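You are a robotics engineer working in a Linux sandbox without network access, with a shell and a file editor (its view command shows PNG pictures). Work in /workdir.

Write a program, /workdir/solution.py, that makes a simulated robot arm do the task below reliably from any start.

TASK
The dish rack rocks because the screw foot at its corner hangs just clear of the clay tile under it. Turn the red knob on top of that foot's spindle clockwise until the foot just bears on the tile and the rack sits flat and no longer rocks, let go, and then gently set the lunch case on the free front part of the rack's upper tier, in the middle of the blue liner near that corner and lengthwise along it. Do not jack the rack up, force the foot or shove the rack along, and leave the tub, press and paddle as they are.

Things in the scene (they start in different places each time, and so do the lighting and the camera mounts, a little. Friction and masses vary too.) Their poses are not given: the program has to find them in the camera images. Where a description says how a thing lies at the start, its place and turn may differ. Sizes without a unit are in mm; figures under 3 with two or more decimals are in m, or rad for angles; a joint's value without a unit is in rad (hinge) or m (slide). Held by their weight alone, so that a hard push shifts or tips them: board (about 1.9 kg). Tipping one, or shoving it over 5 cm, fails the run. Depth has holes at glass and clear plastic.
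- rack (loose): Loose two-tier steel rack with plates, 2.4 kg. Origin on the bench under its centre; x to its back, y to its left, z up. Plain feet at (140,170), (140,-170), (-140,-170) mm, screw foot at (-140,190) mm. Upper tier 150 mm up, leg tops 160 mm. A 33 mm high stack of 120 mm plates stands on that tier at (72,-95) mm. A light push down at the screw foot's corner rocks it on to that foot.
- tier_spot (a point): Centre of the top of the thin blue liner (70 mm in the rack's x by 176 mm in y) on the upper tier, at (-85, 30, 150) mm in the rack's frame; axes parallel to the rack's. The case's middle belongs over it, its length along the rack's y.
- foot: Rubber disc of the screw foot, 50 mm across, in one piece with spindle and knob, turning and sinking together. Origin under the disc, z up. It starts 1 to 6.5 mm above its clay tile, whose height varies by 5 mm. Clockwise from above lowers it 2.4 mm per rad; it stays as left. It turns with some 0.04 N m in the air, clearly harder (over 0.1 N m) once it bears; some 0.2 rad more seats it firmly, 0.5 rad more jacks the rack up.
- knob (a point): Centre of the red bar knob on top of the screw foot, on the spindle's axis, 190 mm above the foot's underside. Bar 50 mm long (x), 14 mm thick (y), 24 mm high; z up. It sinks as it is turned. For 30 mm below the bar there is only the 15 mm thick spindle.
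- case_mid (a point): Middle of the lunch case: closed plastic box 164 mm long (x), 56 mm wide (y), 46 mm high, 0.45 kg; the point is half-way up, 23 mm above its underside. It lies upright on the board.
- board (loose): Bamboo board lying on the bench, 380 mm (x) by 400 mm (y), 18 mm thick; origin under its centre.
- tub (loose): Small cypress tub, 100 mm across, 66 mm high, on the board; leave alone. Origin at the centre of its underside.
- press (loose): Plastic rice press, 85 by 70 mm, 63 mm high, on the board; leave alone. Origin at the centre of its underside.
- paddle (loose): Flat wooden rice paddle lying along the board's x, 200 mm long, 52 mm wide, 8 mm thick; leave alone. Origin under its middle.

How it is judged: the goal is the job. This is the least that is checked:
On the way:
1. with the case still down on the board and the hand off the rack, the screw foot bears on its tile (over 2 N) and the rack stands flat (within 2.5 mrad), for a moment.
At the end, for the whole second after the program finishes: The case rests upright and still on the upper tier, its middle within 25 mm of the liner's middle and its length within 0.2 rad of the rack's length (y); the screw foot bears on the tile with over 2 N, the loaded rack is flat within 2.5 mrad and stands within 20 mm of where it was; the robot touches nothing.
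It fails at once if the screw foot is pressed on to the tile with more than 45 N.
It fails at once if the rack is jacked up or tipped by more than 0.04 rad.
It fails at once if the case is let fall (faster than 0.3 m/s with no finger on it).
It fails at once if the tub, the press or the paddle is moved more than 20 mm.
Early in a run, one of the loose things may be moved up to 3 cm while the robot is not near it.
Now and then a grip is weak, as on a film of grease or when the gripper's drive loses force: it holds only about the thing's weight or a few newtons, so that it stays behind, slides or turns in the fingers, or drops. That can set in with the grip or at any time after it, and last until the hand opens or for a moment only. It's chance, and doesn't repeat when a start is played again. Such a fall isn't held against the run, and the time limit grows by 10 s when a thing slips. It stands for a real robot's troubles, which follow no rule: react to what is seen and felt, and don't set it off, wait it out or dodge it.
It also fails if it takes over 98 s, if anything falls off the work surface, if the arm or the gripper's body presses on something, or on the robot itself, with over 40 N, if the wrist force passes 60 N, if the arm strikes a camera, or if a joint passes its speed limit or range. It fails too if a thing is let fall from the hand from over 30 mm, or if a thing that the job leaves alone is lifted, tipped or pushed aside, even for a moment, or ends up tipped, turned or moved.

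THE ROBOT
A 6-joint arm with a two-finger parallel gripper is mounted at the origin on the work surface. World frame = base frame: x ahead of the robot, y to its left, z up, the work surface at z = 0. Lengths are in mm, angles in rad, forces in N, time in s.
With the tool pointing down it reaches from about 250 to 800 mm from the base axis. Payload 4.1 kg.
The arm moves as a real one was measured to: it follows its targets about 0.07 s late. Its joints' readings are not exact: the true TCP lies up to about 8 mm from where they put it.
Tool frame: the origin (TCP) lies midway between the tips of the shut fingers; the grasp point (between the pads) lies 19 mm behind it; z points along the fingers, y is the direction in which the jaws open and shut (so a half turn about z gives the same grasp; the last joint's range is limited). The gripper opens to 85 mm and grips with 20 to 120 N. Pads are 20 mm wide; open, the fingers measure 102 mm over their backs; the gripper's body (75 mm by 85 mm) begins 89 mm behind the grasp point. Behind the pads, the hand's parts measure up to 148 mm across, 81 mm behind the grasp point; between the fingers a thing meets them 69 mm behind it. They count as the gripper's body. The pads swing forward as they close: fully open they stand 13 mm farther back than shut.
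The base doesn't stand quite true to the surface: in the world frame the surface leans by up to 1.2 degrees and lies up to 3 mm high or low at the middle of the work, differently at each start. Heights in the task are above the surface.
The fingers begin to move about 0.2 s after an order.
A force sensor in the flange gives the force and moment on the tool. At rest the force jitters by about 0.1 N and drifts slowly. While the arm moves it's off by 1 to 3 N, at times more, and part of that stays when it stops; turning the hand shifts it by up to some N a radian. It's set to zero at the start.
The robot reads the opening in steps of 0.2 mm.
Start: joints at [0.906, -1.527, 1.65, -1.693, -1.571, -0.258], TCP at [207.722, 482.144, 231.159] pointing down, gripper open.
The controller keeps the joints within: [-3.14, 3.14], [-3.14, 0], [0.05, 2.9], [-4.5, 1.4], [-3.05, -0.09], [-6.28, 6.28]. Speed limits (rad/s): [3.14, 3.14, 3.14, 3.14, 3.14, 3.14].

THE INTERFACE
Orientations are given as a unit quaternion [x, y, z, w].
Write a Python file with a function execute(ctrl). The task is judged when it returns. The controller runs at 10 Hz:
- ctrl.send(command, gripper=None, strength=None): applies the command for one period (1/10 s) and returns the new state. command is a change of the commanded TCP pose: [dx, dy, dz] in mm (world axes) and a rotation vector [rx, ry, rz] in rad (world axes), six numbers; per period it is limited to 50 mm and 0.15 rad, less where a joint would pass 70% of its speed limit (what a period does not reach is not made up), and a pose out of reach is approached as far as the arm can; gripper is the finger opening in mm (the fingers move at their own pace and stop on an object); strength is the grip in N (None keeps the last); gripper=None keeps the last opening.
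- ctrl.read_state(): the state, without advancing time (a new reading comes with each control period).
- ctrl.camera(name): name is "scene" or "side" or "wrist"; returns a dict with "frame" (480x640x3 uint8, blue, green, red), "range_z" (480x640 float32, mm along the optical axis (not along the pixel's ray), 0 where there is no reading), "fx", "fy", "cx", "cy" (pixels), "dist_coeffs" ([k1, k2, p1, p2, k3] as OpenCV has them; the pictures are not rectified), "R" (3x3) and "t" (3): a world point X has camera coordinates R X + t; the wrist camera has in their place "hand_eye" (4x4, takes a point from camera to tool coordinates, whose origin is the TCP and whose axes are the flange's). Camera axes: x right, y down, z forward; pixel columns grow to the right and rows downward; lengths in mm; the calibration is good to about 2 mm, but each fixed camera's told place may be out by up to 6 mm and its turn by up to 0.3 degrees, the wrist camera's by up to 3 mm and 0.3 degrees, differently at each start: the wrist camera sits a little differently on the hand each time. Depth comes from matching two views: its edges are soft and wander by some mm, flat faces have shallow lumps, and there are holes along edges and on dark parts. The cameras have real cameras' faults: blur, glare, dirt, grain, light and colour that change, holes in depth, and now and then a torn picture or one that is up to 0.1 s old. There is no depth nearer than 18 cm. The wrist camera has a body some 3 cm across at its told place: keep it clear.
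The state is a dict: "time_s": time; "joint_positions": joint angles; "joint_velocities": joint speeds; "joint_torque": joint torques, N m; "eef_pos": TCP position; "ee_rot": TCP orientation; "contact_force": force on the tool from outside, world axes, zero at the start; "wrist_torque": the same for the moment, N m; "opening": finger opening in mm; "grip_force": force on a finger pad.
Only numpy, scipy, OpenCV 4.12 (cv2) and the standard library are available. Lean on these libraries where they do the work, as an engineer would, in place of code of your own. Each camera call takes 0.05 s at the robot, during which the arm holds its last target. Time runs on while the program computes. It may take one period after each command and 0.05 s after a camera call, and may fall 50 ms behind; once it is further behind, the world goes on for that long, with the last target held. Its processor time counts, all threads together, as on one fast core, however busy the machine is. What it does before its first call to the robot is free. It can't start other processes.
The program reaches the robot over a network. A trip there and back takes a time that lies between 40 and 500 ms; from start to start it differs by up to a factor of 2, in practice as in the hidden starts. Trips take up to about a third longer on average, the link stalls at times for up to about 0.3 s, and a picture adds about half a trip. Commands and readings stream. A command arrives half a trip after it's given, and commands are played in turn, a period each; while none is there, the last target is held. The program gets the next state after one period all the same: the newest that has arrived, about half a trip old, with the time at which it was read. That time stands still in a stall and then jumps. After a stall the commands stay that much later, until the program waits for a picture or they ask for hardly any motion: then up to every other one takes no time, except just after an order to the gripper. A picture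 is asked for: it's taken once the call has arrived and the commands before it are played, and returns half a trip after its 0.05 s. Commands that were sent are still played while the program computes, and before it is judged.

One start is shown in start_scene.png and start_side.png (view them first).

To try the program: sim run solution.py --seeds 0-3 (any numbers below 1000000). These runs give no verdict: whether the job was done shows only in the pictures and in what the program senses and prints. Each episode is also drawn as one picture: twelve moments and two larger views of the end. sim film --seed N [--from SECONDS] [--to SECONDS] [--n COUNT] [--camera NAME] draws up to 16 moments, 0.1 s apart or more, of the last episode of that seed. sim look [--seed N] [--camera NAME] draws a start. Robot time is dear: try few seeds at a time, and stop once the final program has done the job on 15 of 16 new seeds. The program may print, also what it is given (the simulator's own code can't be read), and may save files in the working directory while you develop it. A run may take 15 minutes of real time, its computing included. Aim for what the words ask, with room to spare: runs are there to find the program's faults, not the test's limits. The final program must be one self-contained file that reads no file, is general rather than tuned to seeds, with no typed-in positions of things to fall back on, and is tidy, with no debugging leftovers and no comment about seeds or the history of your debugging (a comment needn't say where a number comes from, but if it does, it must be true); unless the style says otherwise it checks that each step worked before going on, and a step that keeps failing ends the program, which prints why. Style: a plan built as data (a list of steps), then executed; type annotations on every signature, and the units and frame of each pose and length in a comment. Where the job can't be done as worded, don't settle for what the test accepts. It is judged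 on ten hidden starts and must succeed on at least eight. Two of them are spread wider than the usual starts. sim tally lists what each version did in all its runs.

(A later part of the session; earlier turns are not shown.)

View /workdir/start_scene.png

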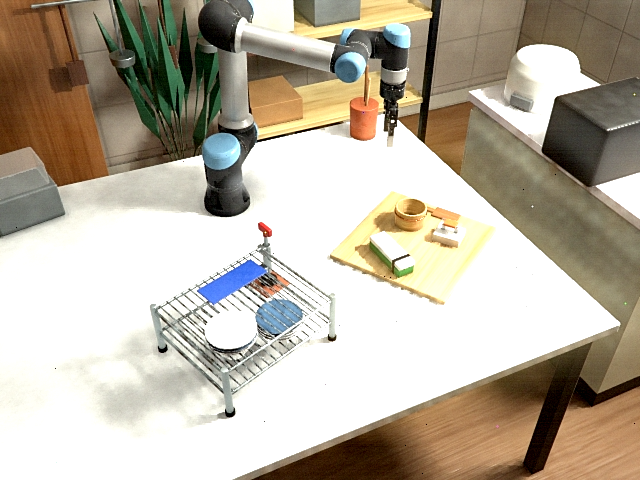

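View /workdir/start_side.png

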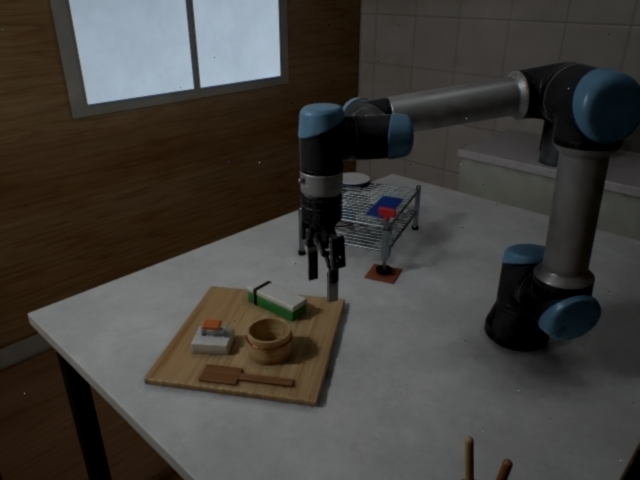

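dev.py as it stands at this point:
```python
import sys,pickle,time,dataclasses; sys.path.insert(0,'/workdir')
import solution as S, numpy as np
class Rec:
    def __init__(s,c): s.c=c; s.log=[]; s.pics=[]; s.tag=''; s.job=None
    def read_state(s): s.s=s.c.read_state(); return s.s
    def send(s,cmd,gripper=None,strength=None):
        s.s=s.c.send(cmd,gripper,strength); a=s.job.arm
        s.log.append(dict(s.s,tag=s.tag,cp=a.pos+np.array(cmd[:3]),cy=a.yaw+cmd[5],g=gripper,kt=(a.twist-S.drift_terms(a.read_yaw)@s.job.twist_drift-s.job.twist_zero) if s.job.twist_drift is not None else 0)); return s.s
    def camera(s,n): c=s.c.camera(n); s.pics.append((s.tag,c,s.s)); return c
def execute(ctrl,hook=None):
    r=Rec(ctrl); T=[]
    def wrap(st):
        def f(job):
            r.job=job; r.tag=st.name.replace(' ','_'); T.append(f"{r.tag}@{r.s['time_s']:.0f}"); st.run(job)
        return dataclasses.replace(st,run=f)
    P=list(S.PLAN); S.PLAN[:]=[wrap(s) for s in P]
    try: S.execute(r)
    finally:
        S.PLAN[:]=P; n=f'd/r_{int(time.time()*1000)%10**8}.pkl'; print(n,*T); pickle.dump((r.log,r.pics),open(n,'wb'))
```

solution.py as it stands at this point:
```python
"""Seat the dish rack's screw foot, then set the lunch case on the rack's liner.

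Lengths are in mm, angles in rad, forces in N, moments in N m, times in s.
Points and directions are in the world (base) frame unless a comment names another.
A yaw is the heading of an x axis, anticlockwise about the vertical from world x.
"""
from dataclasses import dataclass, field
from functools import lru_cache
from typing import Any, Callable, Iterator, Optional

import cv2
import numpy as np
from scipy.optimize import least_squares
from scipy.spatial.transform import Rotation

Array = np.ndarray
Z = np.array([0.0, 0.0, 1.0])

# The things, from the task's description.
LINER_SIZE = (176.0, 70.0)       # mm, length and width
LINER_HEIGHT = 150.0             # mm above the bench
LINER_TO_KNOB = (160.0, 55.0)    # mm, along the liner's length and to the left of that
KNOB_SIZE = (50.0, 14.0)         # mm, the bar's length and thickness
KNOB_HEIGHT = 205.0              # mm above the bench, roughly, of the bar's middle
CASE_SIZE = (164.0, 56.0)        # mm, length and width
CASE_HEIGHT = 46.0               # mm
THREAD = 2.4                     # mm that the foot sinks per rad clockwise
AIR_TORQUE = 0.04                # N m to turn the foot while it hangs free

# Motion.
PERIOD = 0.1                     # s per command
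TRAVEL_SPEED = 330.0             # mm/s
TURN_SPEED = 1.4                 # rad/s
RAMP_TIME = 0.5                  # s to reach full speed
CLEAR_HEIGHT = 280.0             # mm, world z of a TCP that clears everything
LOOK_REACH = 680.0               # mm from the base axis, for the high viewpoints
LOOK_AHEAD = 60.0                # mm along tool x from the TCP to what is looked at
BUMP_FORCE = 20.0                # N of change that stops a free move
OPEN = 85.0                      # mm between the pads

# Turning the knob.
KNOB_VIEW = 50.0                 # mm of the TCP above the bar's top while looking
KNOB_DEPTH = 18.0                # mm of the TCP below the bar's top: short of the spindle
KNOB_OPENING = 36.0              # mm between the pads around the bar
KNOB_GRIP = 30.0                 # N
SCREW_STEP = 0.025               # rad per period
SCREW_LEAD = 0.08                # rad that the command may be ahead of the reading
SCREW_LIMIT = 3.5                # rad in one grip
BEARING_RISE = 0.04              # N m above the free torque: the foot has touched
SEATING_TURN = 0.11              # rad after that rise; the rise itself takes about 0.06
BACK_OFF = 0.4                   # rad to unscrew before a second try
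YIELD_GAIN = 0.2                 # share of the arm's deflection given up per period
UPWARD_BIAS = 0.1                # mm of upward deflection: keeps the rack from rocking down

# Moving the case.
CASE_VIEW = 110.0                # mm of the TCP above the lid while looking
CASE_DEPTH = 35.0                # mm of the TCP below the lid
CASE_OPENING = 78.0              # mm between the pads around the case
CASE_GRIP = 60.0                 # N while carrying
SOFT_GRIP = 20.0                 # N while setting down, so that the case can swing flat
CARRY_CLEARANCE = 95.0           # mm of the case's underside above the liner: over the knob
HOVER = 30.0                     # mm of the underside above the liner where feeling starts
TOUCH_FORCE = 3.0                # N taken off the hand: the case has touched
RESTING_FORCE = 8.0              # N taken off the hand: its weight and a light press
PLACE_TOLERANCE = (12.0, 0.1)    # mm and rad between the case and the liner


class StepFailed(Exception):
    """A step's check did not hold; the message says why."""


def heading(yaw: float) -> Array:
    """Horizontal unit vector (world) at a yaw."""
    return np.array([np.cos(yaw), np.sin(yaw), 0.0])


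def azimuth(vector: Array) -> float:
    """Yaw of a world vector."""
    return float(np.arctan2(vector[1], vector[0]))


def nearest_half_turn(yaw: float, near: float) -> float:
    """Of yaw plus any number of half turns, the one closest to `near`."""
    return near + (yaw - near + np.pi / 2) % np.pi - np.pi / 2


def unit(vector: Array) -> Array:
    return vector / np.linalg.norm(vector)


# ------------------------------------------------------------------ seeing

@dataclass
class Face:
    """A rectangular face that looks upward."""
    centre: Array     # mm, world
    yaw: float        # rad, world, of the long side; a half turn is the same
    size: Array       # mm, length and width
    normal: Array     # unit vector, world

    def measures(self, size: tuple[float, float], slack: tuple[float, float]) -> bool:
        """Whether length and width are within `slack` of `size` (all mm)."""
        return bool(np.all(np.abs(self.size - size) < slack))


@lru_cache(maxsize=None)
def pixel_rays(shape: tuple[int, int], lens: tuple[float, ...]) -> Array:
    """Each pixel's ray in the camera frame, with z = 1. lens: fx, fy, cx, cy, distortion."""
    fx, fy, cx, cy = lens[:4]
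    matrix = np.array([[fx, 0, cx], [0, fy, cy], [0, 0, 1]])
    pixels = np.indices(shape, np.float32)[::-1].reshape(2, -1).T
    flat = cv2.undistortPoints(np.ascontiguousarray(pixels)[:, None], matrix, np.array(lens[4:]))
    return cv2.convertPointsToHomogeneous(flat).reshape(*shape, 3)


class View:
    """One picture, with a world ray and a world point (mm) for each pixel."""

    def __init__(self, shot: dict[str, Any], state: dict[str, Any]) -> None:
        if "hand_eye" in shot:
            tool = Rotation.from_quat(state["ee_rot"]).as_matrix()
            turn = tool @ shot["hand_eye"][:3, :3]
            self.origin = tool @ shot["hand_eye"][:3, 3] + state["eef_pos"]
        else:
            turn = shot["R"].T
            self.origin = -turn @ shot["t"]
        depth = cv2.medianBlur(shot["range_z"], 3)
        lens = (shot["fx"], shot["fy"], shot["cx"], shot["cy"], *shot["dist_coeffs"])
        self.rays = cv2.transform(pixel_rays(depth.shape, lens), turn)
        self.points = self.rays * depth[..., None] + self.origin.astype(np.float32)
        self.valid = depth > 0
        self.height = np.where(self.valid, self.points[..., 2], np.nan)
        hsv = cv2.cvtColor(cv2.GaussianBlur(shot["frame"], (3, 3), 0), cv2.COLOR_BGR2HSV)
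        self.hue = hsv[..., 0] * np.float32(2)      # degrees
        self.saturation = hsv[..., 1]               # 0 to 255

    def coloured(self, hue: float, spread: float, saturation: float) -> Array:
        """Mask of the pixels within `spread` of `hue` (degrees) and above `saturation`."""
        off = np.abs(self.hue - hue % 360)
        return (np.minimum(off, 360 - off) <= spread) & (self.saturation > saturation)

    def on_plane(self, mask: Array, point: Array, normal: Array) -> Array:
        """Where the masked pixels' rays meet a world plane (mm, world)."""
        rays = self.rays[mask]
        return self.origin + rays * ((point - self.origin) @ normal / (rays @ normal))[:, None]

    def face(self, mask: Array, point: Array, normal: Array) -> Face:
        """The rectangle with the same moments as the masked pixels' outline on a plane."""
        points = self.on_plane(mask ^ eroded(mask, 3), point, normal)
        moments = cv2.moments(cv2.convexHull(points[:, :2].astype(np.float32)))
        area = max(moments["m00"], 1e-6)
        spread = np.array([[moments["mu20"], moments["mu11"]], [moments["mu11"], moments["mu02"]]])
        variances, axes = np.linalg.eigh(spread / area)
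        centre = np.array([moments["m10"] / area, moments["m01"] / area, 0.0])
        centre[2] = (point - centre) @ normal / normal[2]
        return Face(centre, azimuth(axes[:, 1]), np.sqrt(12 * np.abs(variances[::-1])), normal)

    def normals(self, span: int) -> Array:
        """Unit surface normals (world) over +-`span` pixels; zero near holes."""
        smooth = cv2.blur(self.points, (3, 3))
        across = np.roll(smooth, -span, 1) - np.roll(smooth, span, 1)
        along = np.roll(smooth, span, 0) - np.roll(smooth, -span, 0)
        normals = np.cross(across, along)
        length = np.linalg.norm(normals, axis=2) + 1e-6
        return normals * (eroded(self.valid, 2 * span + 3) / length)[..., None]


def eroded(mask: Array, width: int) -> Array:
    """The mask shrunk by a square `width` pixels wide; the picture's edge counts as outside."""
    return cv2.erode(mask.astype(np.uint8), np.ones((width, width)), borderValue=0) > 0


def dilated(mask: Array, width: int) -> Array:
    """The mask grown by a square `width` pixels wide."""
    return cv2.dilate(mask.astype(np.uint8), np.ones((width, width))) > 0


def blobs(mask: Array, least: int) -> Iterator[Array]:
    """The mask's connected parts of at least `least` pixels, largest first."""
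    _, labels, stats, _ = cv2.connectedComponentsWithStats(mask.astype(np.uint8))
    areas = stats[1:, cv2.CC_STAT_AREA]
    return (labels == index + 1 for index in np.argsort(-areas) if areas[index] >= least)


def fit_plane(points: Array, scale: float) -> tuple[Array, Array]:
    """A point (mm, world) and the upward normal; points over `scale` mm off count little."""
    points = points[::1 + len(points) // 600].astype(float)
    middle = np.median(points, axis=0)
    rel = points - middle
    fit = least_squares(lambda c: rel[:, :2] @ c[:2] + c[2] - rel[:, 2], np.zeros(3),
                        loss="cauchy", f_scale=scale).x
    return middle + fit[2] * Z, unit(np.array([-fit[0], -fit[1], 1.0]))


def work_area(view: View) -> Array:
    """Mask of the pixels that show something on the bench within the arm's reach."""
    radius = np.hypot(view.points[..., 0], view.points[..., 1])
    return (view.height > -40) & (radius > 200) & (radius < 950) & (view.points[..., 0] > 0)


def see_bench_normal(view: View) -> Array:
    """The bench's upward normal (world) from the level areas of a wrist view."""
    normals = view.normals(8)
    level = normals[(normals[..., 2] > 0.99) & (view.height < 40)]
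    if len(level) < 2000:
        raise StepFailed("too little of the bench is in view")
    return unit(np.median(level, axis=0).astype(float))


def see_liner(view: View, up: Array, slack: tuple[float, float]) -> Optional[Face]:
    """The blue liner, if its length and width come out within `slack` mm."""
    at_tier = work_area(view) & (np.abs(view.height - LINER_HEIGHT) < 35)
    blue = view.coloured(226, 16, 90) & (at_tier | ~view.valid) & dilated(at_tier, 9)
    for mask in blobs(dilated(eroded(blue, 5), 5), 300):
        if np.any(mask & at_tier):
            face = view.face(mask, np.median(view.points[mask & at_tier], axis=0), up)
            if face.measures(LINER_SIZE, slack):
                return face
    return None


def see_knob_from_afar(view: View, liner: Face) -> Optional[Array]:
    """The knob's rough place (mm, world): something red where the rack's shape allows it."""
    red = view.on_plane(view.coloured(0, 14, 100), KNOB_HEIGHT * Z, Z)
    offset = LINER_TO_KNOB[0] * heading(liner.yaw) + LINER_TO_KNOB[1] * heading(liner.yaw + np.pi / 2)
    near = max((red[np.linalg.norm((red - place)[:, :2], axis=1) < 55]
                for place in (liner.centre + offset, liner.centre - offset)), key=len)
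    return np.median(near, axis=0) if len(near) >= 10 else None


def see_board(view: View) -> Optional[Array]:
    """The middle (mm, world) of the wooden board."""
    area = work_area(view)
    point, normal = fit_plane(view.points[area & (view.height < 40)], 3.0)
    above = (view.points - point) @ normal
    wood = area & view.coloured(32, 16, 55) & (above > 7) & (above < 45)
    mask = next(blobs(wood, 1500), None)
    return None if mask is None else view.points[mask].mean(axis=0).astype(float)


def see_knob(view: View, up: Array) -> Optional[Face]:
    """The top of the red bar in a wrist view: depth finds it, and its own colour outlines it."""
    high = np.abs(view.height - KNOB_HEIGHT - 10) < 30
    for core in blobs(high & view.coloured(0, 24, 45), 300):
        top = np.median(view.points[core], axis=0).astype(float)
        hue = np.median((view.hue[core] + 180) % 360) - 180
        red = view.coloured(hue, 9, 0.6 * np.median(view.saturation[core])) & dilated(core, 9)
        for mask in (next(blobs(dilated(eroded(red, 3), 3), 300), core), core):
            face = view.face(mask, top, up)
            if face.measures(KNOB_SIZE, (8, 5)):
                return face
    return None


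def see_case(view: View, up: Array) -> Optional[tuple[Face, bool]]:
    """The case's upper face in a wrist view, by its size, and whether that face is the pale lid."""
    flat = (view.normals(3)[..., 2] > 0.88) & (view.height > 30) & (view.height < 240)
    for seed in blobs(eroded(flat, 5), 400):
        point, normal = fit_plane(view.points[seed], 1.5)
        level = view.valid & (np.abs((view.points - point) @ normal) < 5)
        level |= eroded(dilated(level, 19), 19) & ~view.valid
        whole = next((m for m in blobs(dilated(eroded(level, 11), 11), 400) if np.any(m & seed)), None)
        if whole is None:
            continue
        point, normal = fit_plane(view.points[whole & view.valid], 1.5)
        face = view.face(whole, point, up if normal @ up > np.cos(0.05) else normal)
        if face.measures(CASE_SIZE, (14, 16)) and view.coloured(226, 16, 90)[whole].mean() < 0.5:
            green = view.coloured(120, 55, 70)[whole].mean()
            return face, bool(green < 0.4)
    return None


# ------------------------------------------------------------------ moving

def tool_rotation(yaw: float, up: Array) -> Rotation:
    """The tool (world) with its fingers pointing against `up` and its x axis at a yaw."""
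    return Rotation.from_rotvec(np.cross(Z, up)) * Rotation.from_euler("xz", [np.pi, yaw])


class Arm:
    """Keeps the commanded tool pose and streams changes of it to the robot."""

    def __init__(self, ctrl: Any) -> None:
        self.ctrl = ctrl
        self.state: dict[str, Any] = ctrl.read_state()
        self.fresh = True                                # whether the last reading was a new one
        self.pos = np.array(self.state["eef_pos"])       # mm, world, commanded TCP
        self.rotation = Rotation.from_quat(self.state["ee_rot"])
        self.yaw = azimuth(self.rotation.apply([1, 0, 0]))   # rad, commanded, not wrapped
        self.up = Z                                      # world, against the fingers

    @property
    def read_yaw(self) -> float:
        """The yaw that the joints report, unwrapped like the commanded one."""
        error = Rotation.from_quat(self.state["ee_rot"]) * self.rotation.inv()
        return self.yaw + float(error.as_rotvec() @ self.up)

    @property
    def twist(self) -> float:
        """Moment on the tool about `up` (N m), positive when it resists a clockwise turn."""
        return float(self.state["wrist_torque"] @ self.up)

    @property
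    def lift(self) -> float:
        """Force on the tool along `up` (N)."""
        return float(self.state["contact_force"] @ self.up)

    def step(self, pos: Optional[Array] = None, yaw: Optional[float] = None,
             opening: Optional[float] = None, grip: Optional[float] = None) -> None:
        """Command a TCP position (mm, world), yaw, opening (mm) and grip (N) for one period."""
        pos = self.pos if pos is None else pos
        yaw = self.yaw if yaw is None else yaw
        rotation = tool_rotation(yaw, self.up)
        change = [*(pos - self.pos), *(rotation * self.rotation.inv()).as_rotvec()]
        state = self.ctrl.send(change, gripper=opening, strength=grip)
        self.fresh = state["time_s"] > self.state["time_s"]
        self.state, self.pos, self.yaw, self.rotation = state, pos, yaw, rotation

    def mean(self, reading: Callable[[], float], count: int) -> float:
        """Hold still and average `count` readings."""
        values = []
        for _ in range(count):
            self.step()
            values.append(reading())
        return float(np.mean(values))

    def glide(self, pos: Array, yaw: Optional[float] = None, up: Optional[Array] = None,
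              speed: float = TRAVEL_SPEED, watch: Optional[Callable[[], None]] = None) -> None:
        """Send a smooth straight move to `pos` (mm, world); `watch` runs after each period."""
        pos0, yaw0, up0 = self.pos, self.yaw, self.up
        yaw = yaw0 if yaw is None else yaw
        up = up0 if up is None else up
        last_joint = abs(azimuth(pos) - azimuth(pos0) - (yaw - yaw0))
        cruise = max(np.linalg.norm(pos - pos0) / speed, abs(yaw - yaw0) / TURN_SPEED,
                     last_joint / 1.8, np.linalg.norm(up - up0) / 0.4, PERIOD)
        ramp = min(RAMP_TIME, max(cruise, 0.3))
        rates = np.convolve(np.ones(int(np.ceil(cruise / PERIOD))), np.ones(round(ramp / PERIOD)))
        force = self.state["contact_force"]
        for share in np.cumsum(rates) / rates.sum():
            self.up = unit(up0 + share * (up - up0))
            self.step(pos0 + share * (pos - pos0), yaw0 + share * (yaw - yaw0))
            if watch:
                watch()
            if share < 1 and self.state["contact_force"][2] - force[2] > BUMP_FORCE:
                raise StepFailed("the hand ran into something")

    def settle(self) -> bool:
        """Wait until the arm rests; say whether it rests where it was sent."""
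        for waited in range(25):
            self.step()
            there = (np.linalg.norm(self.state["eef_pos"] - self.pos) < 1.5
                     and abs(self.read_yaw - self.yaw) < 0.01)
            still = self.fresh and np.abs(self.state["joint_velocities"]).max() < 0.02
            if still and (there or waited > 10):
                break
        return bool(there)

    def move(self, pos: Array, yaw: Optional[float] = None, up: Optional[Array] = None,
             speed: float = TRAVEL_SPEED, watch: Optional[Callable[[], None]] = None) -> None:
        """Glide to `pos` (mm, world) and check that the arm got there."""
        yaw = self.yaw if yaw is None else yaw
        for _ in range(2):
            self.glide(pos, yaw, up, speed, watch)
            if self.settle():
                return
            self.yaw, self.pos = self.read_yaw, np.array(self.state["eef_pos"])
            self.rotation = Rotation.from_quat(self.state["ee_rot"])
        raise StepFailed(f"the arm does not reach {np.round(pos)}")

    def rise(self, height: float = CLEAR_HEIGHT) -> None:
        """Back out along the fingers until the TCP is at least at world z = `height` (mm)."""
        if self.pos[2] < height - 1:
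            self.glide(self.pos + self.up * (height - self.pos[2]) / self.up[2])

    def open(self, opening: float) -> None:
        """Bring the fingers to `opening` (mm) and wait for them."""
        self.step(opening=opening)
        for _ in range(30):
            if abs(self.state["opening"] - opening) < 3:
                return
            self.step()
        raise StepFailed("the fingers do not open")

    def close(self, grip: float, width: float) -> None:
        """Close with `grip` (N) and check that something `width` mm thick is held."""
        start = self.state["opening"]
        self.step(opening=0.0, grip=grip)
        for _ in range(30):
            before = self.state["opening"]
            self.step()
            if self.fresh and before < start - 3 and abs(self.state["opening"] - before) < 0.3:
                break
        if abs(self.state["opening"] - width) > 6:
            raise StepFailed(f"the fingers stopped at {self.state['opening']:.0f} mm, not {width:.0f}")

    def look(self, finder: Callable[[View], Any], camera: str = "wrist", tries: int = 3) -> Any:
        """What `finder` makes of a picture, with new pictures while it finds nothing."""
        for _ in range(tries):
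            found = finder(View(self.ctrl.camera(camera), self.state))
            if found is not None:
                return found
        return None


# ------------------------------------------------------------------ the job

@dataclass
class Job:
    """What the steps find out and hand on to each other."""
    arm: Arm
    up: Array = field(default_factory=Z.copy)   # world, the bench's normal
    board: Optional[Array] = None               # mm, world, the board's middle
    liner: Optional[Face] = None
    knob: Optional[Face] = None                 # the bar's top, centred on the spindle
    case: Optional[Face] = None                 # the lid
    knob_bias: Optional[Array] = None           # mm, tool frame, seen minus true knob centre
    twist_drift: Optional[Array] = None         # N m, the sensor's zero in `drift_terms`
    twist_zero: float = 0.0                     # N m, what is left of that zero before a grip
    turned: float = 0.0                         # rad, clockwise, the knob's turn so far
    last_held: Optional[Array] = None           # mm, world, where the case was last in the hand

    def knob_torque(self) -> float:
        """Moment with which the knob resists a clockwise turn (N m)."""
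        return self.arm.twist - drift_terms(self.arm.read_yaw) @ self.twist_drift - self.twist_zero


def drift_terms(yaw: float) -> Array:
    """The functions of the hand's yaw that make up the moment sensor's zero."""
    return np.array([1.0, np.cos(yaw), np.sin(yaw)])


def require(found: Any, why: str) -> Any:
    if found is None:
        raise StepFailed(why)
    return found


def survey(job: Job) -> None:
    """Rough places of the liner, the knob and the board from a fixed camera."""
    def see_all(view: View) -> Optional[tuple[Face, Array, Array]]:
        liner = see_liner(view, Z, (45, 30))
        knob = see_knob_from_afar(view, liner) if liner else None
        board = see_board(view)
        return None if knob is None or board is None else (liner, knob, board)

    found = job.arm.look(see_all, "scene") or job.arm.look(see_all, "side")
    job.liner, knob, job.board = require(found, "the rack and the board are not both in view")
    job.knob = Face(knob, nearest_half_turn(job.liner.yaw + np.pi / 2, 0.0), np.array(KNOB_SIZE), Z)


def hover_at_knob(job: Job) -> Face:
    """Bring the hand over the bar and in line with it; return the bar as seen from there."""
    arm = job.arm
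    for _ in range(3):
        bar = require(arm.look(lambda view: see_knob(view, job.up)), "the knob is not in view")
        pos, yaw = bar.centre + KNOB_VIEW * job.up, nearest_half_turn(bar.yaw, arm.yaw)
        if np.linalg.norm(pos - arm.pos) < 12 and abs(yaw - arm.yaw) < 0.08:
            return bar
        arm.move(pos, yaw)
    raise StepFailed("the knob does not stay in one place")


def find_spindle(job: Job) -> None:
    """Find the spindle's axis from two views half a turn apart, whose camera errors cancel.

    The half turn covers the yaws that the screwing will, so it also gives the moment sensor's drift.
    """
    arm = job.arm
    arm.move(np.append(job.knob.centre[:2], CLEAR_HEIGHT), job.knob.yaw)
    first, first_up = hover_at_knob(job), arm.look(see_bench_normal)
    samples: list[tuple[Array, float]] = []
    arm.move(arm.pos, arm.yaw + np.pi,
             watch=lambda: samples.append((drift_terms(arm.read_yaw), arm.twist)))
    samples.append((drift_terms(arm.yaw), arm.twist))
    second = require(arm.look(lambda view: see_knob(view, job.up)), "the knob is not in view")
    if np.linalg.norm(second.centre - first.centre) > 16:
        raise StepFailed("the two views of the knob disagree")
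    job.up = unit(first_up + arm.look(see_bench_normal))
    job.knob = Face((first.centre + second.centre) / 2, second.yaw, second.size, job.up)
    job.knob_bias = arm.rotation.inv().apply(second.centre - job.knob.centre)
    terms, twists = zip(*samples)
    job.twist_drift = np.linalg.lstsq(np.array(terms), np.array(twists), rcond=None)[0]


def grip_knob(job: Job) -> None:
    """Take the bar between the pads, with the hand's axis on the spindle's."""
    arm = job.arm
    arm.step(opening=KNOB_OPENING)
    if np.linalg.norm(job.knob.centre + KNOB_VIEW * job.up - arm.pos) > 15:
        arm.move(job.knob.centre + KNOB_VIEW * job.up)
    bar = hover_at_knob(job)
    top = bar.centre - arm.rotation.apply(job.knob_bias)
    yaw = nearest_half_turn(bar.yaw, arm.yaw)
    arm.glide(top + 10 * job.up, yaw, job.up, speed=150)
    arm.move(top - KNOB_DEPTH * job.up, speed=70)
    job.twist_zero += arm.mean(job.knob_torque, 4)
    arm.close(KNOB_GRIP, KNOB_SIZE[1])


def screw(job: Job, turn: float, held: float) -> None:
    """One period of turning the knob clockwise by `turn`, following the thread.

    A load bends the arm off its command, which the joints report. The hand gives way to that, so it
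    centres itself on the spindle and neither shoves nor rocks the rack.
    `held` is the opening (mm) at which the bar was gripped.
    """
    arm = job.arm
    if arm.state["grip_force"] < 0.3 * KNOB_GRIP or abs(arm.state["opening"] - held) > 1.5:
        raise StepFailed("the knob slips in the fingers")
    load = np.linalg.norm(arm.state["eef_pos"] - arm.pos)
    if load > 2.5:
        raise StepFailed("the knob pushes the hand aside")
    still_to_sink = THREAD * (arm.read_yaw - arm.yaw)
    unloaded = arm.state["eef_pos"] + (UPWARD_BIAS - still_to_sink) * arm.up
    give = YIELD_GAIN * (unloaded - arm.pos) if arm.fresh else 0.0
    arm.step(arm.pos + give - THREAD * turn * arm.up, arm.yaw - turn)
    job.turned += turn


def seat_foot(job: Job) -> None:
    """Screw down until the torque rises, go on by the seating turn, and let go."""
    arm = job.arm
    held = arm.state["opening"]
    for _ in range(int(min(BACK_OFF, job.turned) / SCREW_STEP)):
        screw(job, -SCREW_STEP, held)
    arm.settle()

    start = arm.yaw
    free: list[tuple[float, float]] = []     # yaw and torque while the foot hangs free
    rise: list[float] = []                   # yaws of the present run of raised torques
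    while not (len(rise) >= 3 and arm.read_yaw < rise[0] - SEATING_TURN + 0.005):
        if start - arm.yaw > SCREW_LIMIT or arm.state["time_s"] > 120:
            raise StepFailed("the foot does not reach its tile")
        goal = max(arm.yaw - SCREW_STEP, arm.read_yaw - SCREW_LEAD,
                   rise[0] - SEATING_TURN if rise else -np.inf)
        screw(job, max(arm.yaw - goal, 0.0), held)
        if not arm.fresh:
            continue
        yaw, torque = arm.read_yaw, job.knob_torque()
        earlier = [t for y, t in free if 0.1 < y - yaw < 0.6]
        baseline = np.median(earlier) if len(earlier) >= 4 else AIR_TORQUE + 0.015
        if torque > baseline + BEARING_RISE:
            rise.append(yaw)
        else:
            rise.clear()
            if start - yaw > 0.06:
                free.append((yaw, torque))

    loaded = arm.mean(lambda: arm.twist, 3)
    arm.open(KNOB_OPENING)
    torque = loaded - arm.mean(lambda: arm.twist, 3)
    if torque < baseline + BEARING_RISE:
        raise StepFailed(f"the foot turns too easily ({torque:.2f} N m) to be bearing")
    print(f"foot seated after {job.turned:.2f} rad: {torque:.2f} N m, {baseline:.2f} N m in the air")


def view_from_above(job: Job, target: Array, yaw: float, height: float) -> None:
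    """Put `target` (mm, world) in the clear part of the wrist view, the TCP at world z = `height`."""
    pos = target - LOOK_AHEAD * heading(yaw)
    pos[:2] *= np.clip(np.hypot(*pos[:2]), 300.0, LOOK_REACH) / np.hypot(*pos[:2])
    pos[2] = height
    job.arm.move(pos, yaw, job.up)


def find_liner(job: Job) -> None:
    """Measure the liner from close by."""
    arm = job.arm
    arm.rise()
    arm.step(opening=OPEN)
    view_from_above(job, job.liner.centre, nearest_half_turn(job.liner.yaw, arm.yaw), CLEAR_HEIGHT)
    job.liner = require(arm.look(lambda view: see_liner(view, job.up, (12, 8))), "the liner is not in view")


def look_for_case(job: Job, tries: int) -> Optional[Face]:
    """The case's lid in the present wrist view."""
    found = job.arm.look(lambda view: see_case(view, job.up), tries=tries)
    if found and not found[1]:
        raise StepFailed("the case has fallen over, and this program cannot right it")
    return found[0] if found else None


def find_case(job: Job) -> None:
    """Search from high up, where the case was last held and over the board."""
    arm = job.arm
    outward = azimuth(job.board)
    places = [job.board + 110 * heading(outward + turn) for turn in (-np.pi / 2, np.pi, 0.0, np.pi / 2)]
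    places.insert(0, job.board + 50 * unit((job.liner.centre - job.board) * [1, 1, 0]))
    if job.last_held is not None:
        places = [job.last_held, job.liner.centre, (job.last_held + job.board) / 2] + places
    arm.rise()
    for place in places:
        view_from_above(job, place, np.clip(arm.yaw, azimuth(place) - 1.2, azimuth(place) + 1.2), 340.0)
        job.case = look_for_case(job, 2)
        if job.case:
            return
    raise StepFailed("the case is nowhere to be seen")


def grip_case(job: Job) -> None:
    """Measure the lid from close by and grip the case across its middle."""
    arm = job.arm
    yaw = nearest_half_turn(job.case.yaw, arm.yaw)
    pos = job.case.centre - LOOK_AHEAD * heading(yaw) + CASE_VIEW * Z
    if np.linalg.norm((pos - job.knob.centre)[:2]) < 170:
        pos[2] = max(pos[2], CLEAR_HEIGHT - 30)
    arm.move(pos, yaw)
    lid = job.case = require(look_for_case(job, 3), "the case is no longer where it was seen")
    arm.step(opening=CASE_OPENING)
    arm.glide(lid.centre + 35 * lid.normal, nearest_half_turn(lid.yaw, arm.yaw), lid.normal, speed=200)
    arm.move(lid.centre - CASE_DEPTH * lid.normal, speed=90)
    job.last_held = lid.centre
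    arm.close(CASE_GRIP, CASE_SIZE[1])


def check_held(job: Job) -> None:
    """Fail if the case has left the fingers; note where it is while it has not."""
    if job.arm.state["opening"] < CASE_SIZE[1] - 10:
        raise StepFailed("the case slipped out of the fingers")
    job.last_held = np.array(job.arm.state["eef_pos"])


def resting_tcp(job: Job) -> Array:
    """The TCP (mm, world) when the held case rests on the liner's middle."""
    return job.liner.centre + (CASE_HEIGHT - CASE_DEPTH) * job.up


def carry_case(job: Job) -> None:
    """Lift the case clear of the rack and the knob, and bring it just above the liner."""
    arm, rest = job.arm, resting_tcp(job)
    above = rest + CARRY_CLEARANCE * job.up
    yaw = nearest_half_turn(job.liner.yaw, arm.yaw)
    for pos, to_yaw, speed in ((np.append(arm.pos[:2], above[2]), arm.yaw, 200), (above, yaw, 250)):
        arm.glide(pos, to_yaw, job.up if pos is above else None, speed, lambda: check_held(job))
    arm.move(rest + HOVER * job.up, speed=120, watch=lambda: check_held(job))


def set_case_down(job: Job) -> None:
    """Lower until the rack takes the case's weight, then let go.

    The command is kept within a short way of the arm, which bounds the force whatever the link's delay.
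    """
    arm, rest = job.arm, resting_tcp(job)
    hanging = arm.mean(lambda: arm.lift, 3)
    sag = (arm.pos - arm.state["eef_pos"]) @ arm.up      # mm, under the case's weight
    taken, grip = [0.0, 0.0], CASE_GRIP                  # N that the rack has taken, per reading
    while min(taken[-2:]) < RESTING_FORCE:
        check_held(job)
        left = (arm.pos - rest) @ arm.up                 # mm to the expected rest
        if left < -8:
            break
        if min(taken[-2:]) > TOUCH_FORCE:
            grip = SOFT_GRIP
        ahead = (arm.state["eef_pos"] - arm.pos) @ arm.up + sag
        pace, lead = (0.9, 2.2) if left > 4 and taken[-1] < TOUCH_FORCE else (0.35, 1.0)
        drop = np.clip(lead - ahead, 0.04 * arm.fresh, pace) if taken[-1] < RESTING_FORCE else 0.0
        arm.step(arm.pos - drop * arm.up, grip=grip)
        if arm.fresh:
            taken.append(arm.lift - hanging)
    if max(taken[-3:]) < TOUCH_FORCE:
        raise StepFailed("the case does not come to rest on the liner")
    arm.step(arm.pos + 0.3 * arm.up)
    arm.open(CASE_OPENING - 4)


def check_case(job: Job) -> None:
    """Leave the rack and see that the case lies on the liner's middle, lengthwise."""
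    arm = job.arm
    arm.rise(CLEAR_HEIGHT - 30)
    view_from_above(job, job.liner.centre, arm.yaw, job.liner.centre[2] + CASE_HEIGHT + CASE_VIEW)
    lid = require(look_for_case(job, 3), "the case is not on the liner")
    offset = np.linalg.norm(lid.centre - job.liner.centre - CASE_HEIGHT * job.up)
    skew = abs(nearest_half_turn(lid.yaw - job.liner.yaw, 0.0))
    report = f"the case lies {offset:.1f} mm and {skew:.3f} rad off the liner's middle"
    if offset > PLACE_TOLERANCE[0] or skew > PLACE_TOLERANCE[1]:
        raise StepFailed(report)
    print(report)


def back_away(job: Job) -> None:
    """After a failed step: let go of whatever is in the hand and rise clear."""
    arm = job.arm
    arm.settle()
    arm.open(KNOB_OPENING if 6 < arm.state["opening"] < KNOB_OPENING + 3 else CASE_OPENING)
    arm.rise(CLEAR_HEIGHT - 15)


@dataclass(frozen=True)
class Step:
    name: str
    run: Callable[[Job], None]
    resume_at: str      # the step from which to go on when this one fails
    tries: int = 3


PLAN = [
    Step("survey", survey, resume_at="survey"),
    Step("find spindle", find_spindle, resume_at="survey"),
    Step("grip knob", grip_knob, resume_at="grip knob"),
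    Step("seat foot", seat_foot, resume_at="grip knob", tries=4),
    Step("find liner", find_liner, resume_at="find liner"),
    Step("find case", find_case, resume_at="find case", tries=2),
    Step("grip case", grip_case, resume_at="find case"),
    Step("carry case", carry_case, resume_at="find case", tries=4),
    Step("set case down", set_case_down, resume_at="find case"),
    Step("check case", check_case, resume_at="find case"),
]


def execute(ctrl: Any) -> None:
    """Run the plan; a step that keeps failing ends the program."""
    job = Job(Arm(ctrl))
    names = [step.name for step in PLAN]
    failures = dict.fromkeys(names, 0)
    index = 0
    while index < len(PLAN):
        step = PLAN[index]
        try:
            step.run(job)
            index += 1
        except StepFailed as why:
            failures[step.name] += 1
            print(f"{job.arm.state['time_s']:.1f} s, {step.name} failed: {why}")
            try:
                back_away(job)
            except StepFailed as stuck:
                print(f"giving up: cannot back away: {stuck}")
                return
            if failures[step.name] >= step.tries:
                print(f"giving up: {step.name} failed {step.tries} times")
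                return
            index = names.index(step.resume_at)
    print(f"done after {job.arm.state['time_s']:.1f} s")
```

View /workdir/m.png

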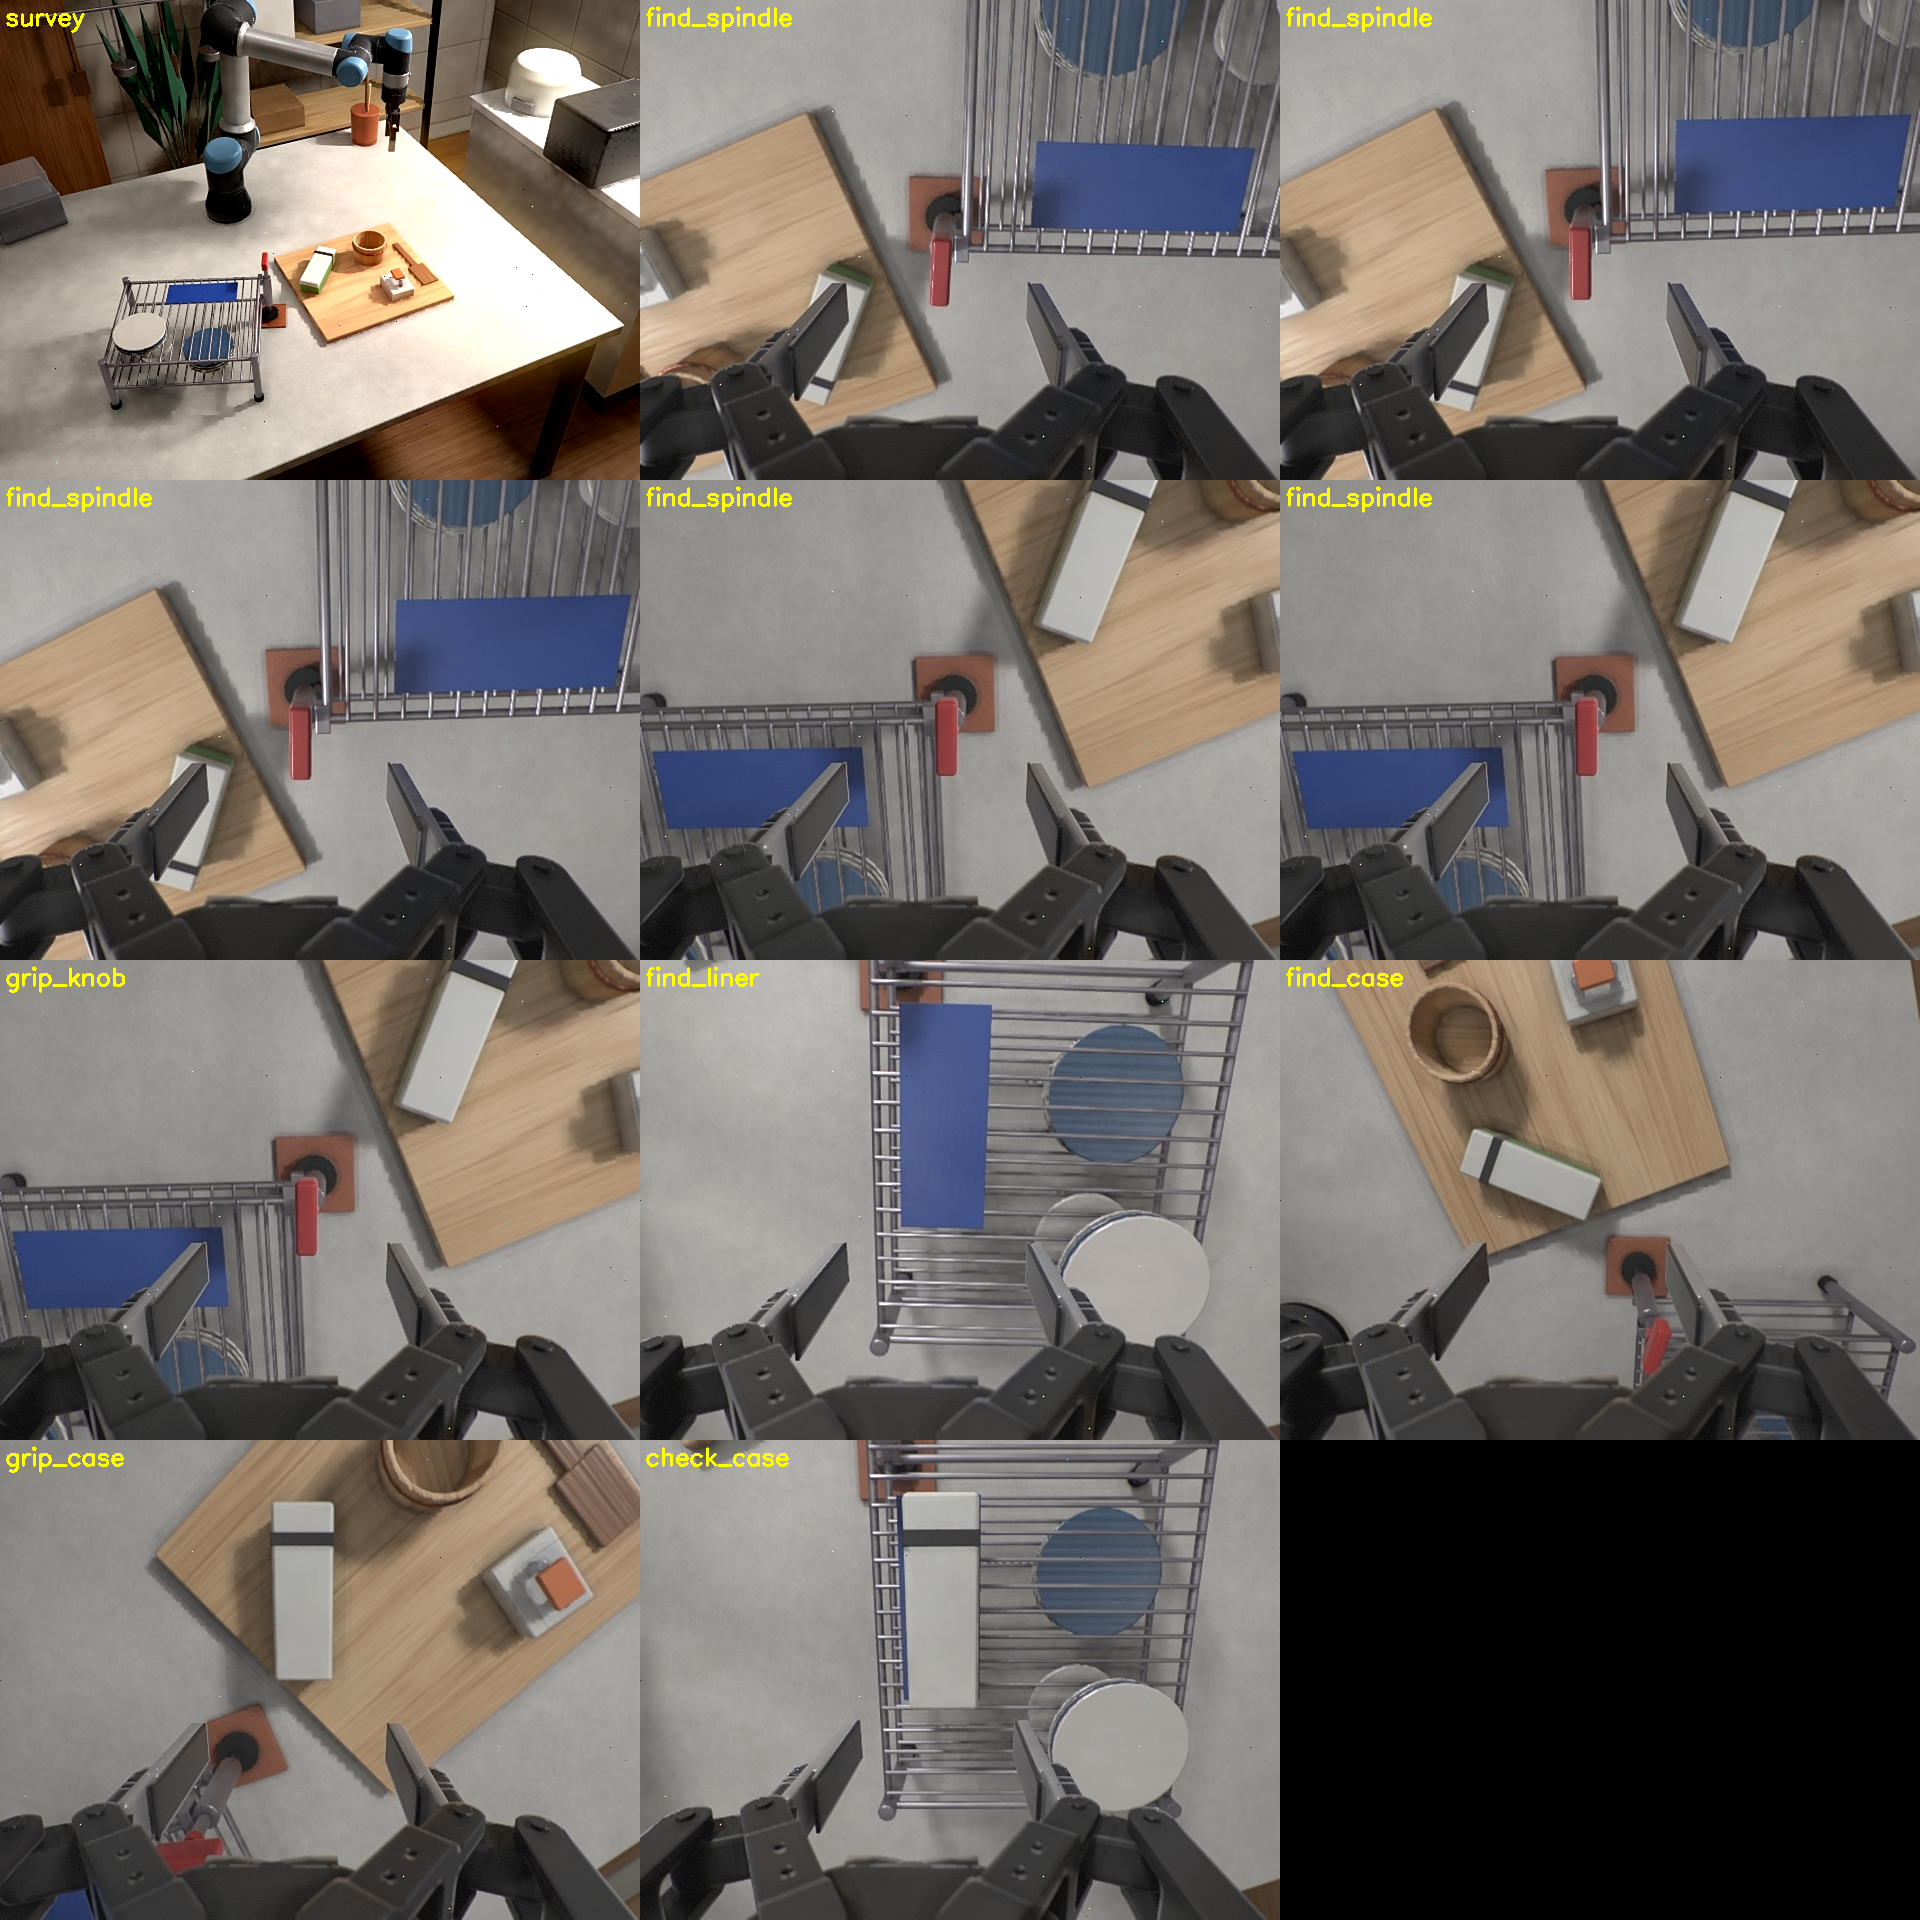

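```bash
cd /workdir; python3 - <<'E'
s=open('solution.py').read()
a=s.index("def grip_case("); b=s.index("def check_held(")
s=s[:a]+'''def in_the_way(points: Array, tcp: Array, yaw: float, up: Array, opening: float) -> int:
    """How many `points` (mm, world) the hand would sweep, coming down to `tcp` at `opening` mm."""
    x, y, z = tool_rotation(yaw, up).inv().apply(points - tcp).T     # mm, tool frame
    behind = -z
    half_width = np.minimum(opening / 2 + 13 + 0.6 * np.maximum(behind - 40, 0), 78)
    half_depth = np.where(behind > 70, 42, 17)
    hand = (behind > 0) & (np.abs(x) < half_depth) & (np.abs(y) < half_width)
    camera = (behind > 165) & (x > 0) & (x < 95) & (np.abs(y) < 40)
    the_case = (np.abs(y) < CASE_SIZE[1] / 2 + 6) & (behind < CASE_DEPTH + 8)
    return int(np.sum((hand | camera) & ~the_case))


def grip_case(job: Job) -> None:
    """Measure the lid again and grip the case across, as near its middle as there is room."""
    arm = job.arm
    view_from_above(job, job.case.centre, nearest_half_turn(job.case.yaw, arm.yaw),
                    max(CLEAR_HEIGHT - 25, job.case.centre[2] + CASE_VIEW))
    lid = job.case = require(look_for_case(job, 3), "the case is no longer where it was seen")
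    yaw = nearest_half_turn(lid.yaw, arm.yaw)
    along = tool_rotation(yaw, lid.normal).apply([1, 0, 0])
    middle = lid.centre - CASE_DEPTH * lid.normal
    around = arm.look(lambda view: view.points[(view.height > middle[2] - 10) & (view.height < 240)])
    choices = [(shift, opening) for shift in (0, 15, -15, 30, -30) for opening in (CASE_OPENING, 68)]
    job.grip_shift, opening = require(
        next((c for c in choices if in_the_way(around, middle + c[0] * along, yaw, lid.normal, c[1]) < 25), None),
        "there is no room for the fingers beside the case")
    tcp = middle + job.grip_shift * along
    arm.step(opening=opening)
    arm.glide(tcp + lid.normal * (arm.pos[2] - tcp[2] - 10), yaw, lid.normal)
    arm.glide(tcp + 60 * lid.normal, speed=250)
    arm.move(tcp, speed=90)
    job.last_held = lid.centre
    arm.close(CASE_GRIP, CASE_SIZE[1])


'''+s[b:]
s=s.replace('''def resting_tcp(job: Job) -> Array:
    """The TCP (mm, world) when the held case rests on the liner's middle."""
    return job.liner.centre + (CASE_HEIGHT - CASE_DEPTH) * job.up
''','''def resting_tcp(job: Job) -> Array:
    """The TCP (mm, world) when the held case rests on the liner's middle."""
    along = heading(nearest_half_turn(job.liner.yaw, job.arm.yaw))
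    return job.liner.centre + job.grip_shift * along + (CASE_HEIGHT - CASE_DEPTH) * job.up
''')
s=s.replace("    last_held: Optional","    grip_shift: float = 0.0                     # mm along tool x from the case's middle to the TCP\n    last_held: Optional")
s=s.replace('''    for pos, to_yaw, speed in ((np.append(arm.pos[:2], above[2]), arm.yaw, 200), (above, yaw, 250)):
        arm.glide(pos, to_yaw, job.up if pos is above else None, speed, lambda: check_held(job))
    arm.move(rest + HOVER * job.up, speed=120, watch=lambda: check_held(job))
''','''    watch = partial(check_held, job)
    arm.glide(np.append(arm.pos[:2], above[2]), speed=200, watch=watch)
    arm.glide(above, yaw, job.up, speed=250, watch=watch)
    arm.move(rest + HOVER * job.up, speed=120, watch=watch)
''').replace("import lru_cache","import lru_cache, partial")
s=s.replace("arm.step(arm.pos - drop * arm.up, grip=grip)","arm.step(arm.pos - drop * arm.up, opening=0.0, grip=grip)").replace("(0.35, 1.0)","(0.25, 0.8)")
s=s.replace('''    arm.step(arm.pos + 0.3 * arm.up)
    arm.open(CASE_OPENING - 4)
''','''    for opening in arm.state["opening"] + np.arange(-1.0, 4.0, 0.25):    # the case settles between the pads
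        arm.step(opening=opening)
    arm.open(CASE_OPENING - 4)
''')
open('solution.py','w').write(s)
E
sim run dev.py --seeds 4-9
```

```text
seed 4: ran (41.51 s, 0.05 s of it while the program computed)
  peaks (forces smoothed over 0.04 s; joint_speed as a share of its limit): {'wrist_N': 10.46, 'joint_speed': 0.43}
  printed:
    foot seated after 1.12 rad: 0.18 N m, 0.05 N m in the air
    the case lies 3.7 mm and 0.001 rad off the liner's middle
    done after 39.9 s
    d/r_17904156.pkl survey@0 find_spindle@0 grip_knob@7 seat_foot@10 find_liner@16 find_case@18 grip_case@20 carry_case@24 set_case_down@30 check_case@38
seed 5: ran (44.48 s)
  peaks (forces smoothed over 0.04 s; joint_speed as a share of its limit): {'wrist_N': 13.27, 'joint_speed': 0.49}
  printed:
    foot seated after 1.94 rad: 0.16 N m, 0.05 N m in the air
    the case lies 4.3 mm and 0.004 rad off the liner's middle
    done after 43.0 s
    d/r_17901112.pkl survey@0 find_spindle@0 grip_knob@7 seat_foot@10 find_liner@19 find_case@21 grip_case@23 carry_case@29 set_case_down@34 check_case@42
seed 6: ran (42.91 s)
  peaks (forces smoothed over 0.04 s; joint_speed as a share of its limit): {'wrist_N': 14.03, 'joint_speed': 0.43}
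  printed:
    foot seated after 1.35 rad: 0.19 N m, 0.06 N m in the air
    the case lies 4.7 mm and 0.012 rad off the liner's middle
    done after 41.4 s
    d/r_17905198.pkl survey@0 find_spindle@0 grip_knob@6 seat_foot@9 find_liner@17 find_case@19 grip_case@21 carry_case@26 set_case_down@31 check_case@40
seed 7: ran (50.07 s)
  peaks (forces smoothed over 0.04 s; joint_speed as a share of its limit): {'wrist_N': 15.14, 'joint_speed': 0.5}
  printed:
    foot seated after 2.65 rad: 0.18 N m, 0.03 N m in the air
    the case lies 3.1 mm and 0.006 rad off the liner's middle
    done after 48.5 s
    d/r_17904660.pkl survey@0 find_spindle@0 grip_knob@7 seat_foot@10 find_liner@24 find_case@26 grip_case@28 carry_case@34 set_case_down@39 check_case@47
seed 8: ran (44.01 s)
  peaks (forces smoothed over 0.04 s; joint_speed as a share of its limit): {'wrist_N': 15.3, 'joint_speed': 0.43}
  printed:
    foot seated after 1.86 rad: 0.20 N m, 0.03 N m in the air
    the case lies 3.9 mm and 0.011 rad off the liner's middle
    done after 42.5 s
    d/r_17945267.pkl survey@0 find_spindle@0 grip_knob@7 seat_foot@10 find_liner@19 find_case@22 grip_case@24 carry_case@28 set_case_down@33 check_case@41
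seed 9: ran (39.73 s)
  peaks (forces smoothed over 0.04 s; joint_speed as a share of its limit): {'wrist_N': 13.58, 'joint_speed': 0.43}
  printed:
    foot seated after 0.84 rad: 0.18 N m, 0.05 N m in the air
    the case lies 5.8 mm and 0.000 rad off the liner's middle
    done after 38.2 s
    d/r_17947354.pkl survey@0 find_spindle@0 grip_knob@7 seat_foot@10 find_liner@15 find_case@17 grip_case@20 carry_case@25 set_case_down@30 check_case@37
seed 4 drawn, picture: /workdir/pics/film_13_4.png
seed 5 drawn, picture: /workdir/pics/film_13_5.png
seed 6 drawn, picture: /workdir/pics/film_13_6.png
seed 7 drawn, picture: /workdir/pics/film_13_7.png
seed 8 drawn, picture: /workdir/pics/film_13_8.png
seed 9 drawn, picture: /workdir/pics/film_13_9.png
6 run
```

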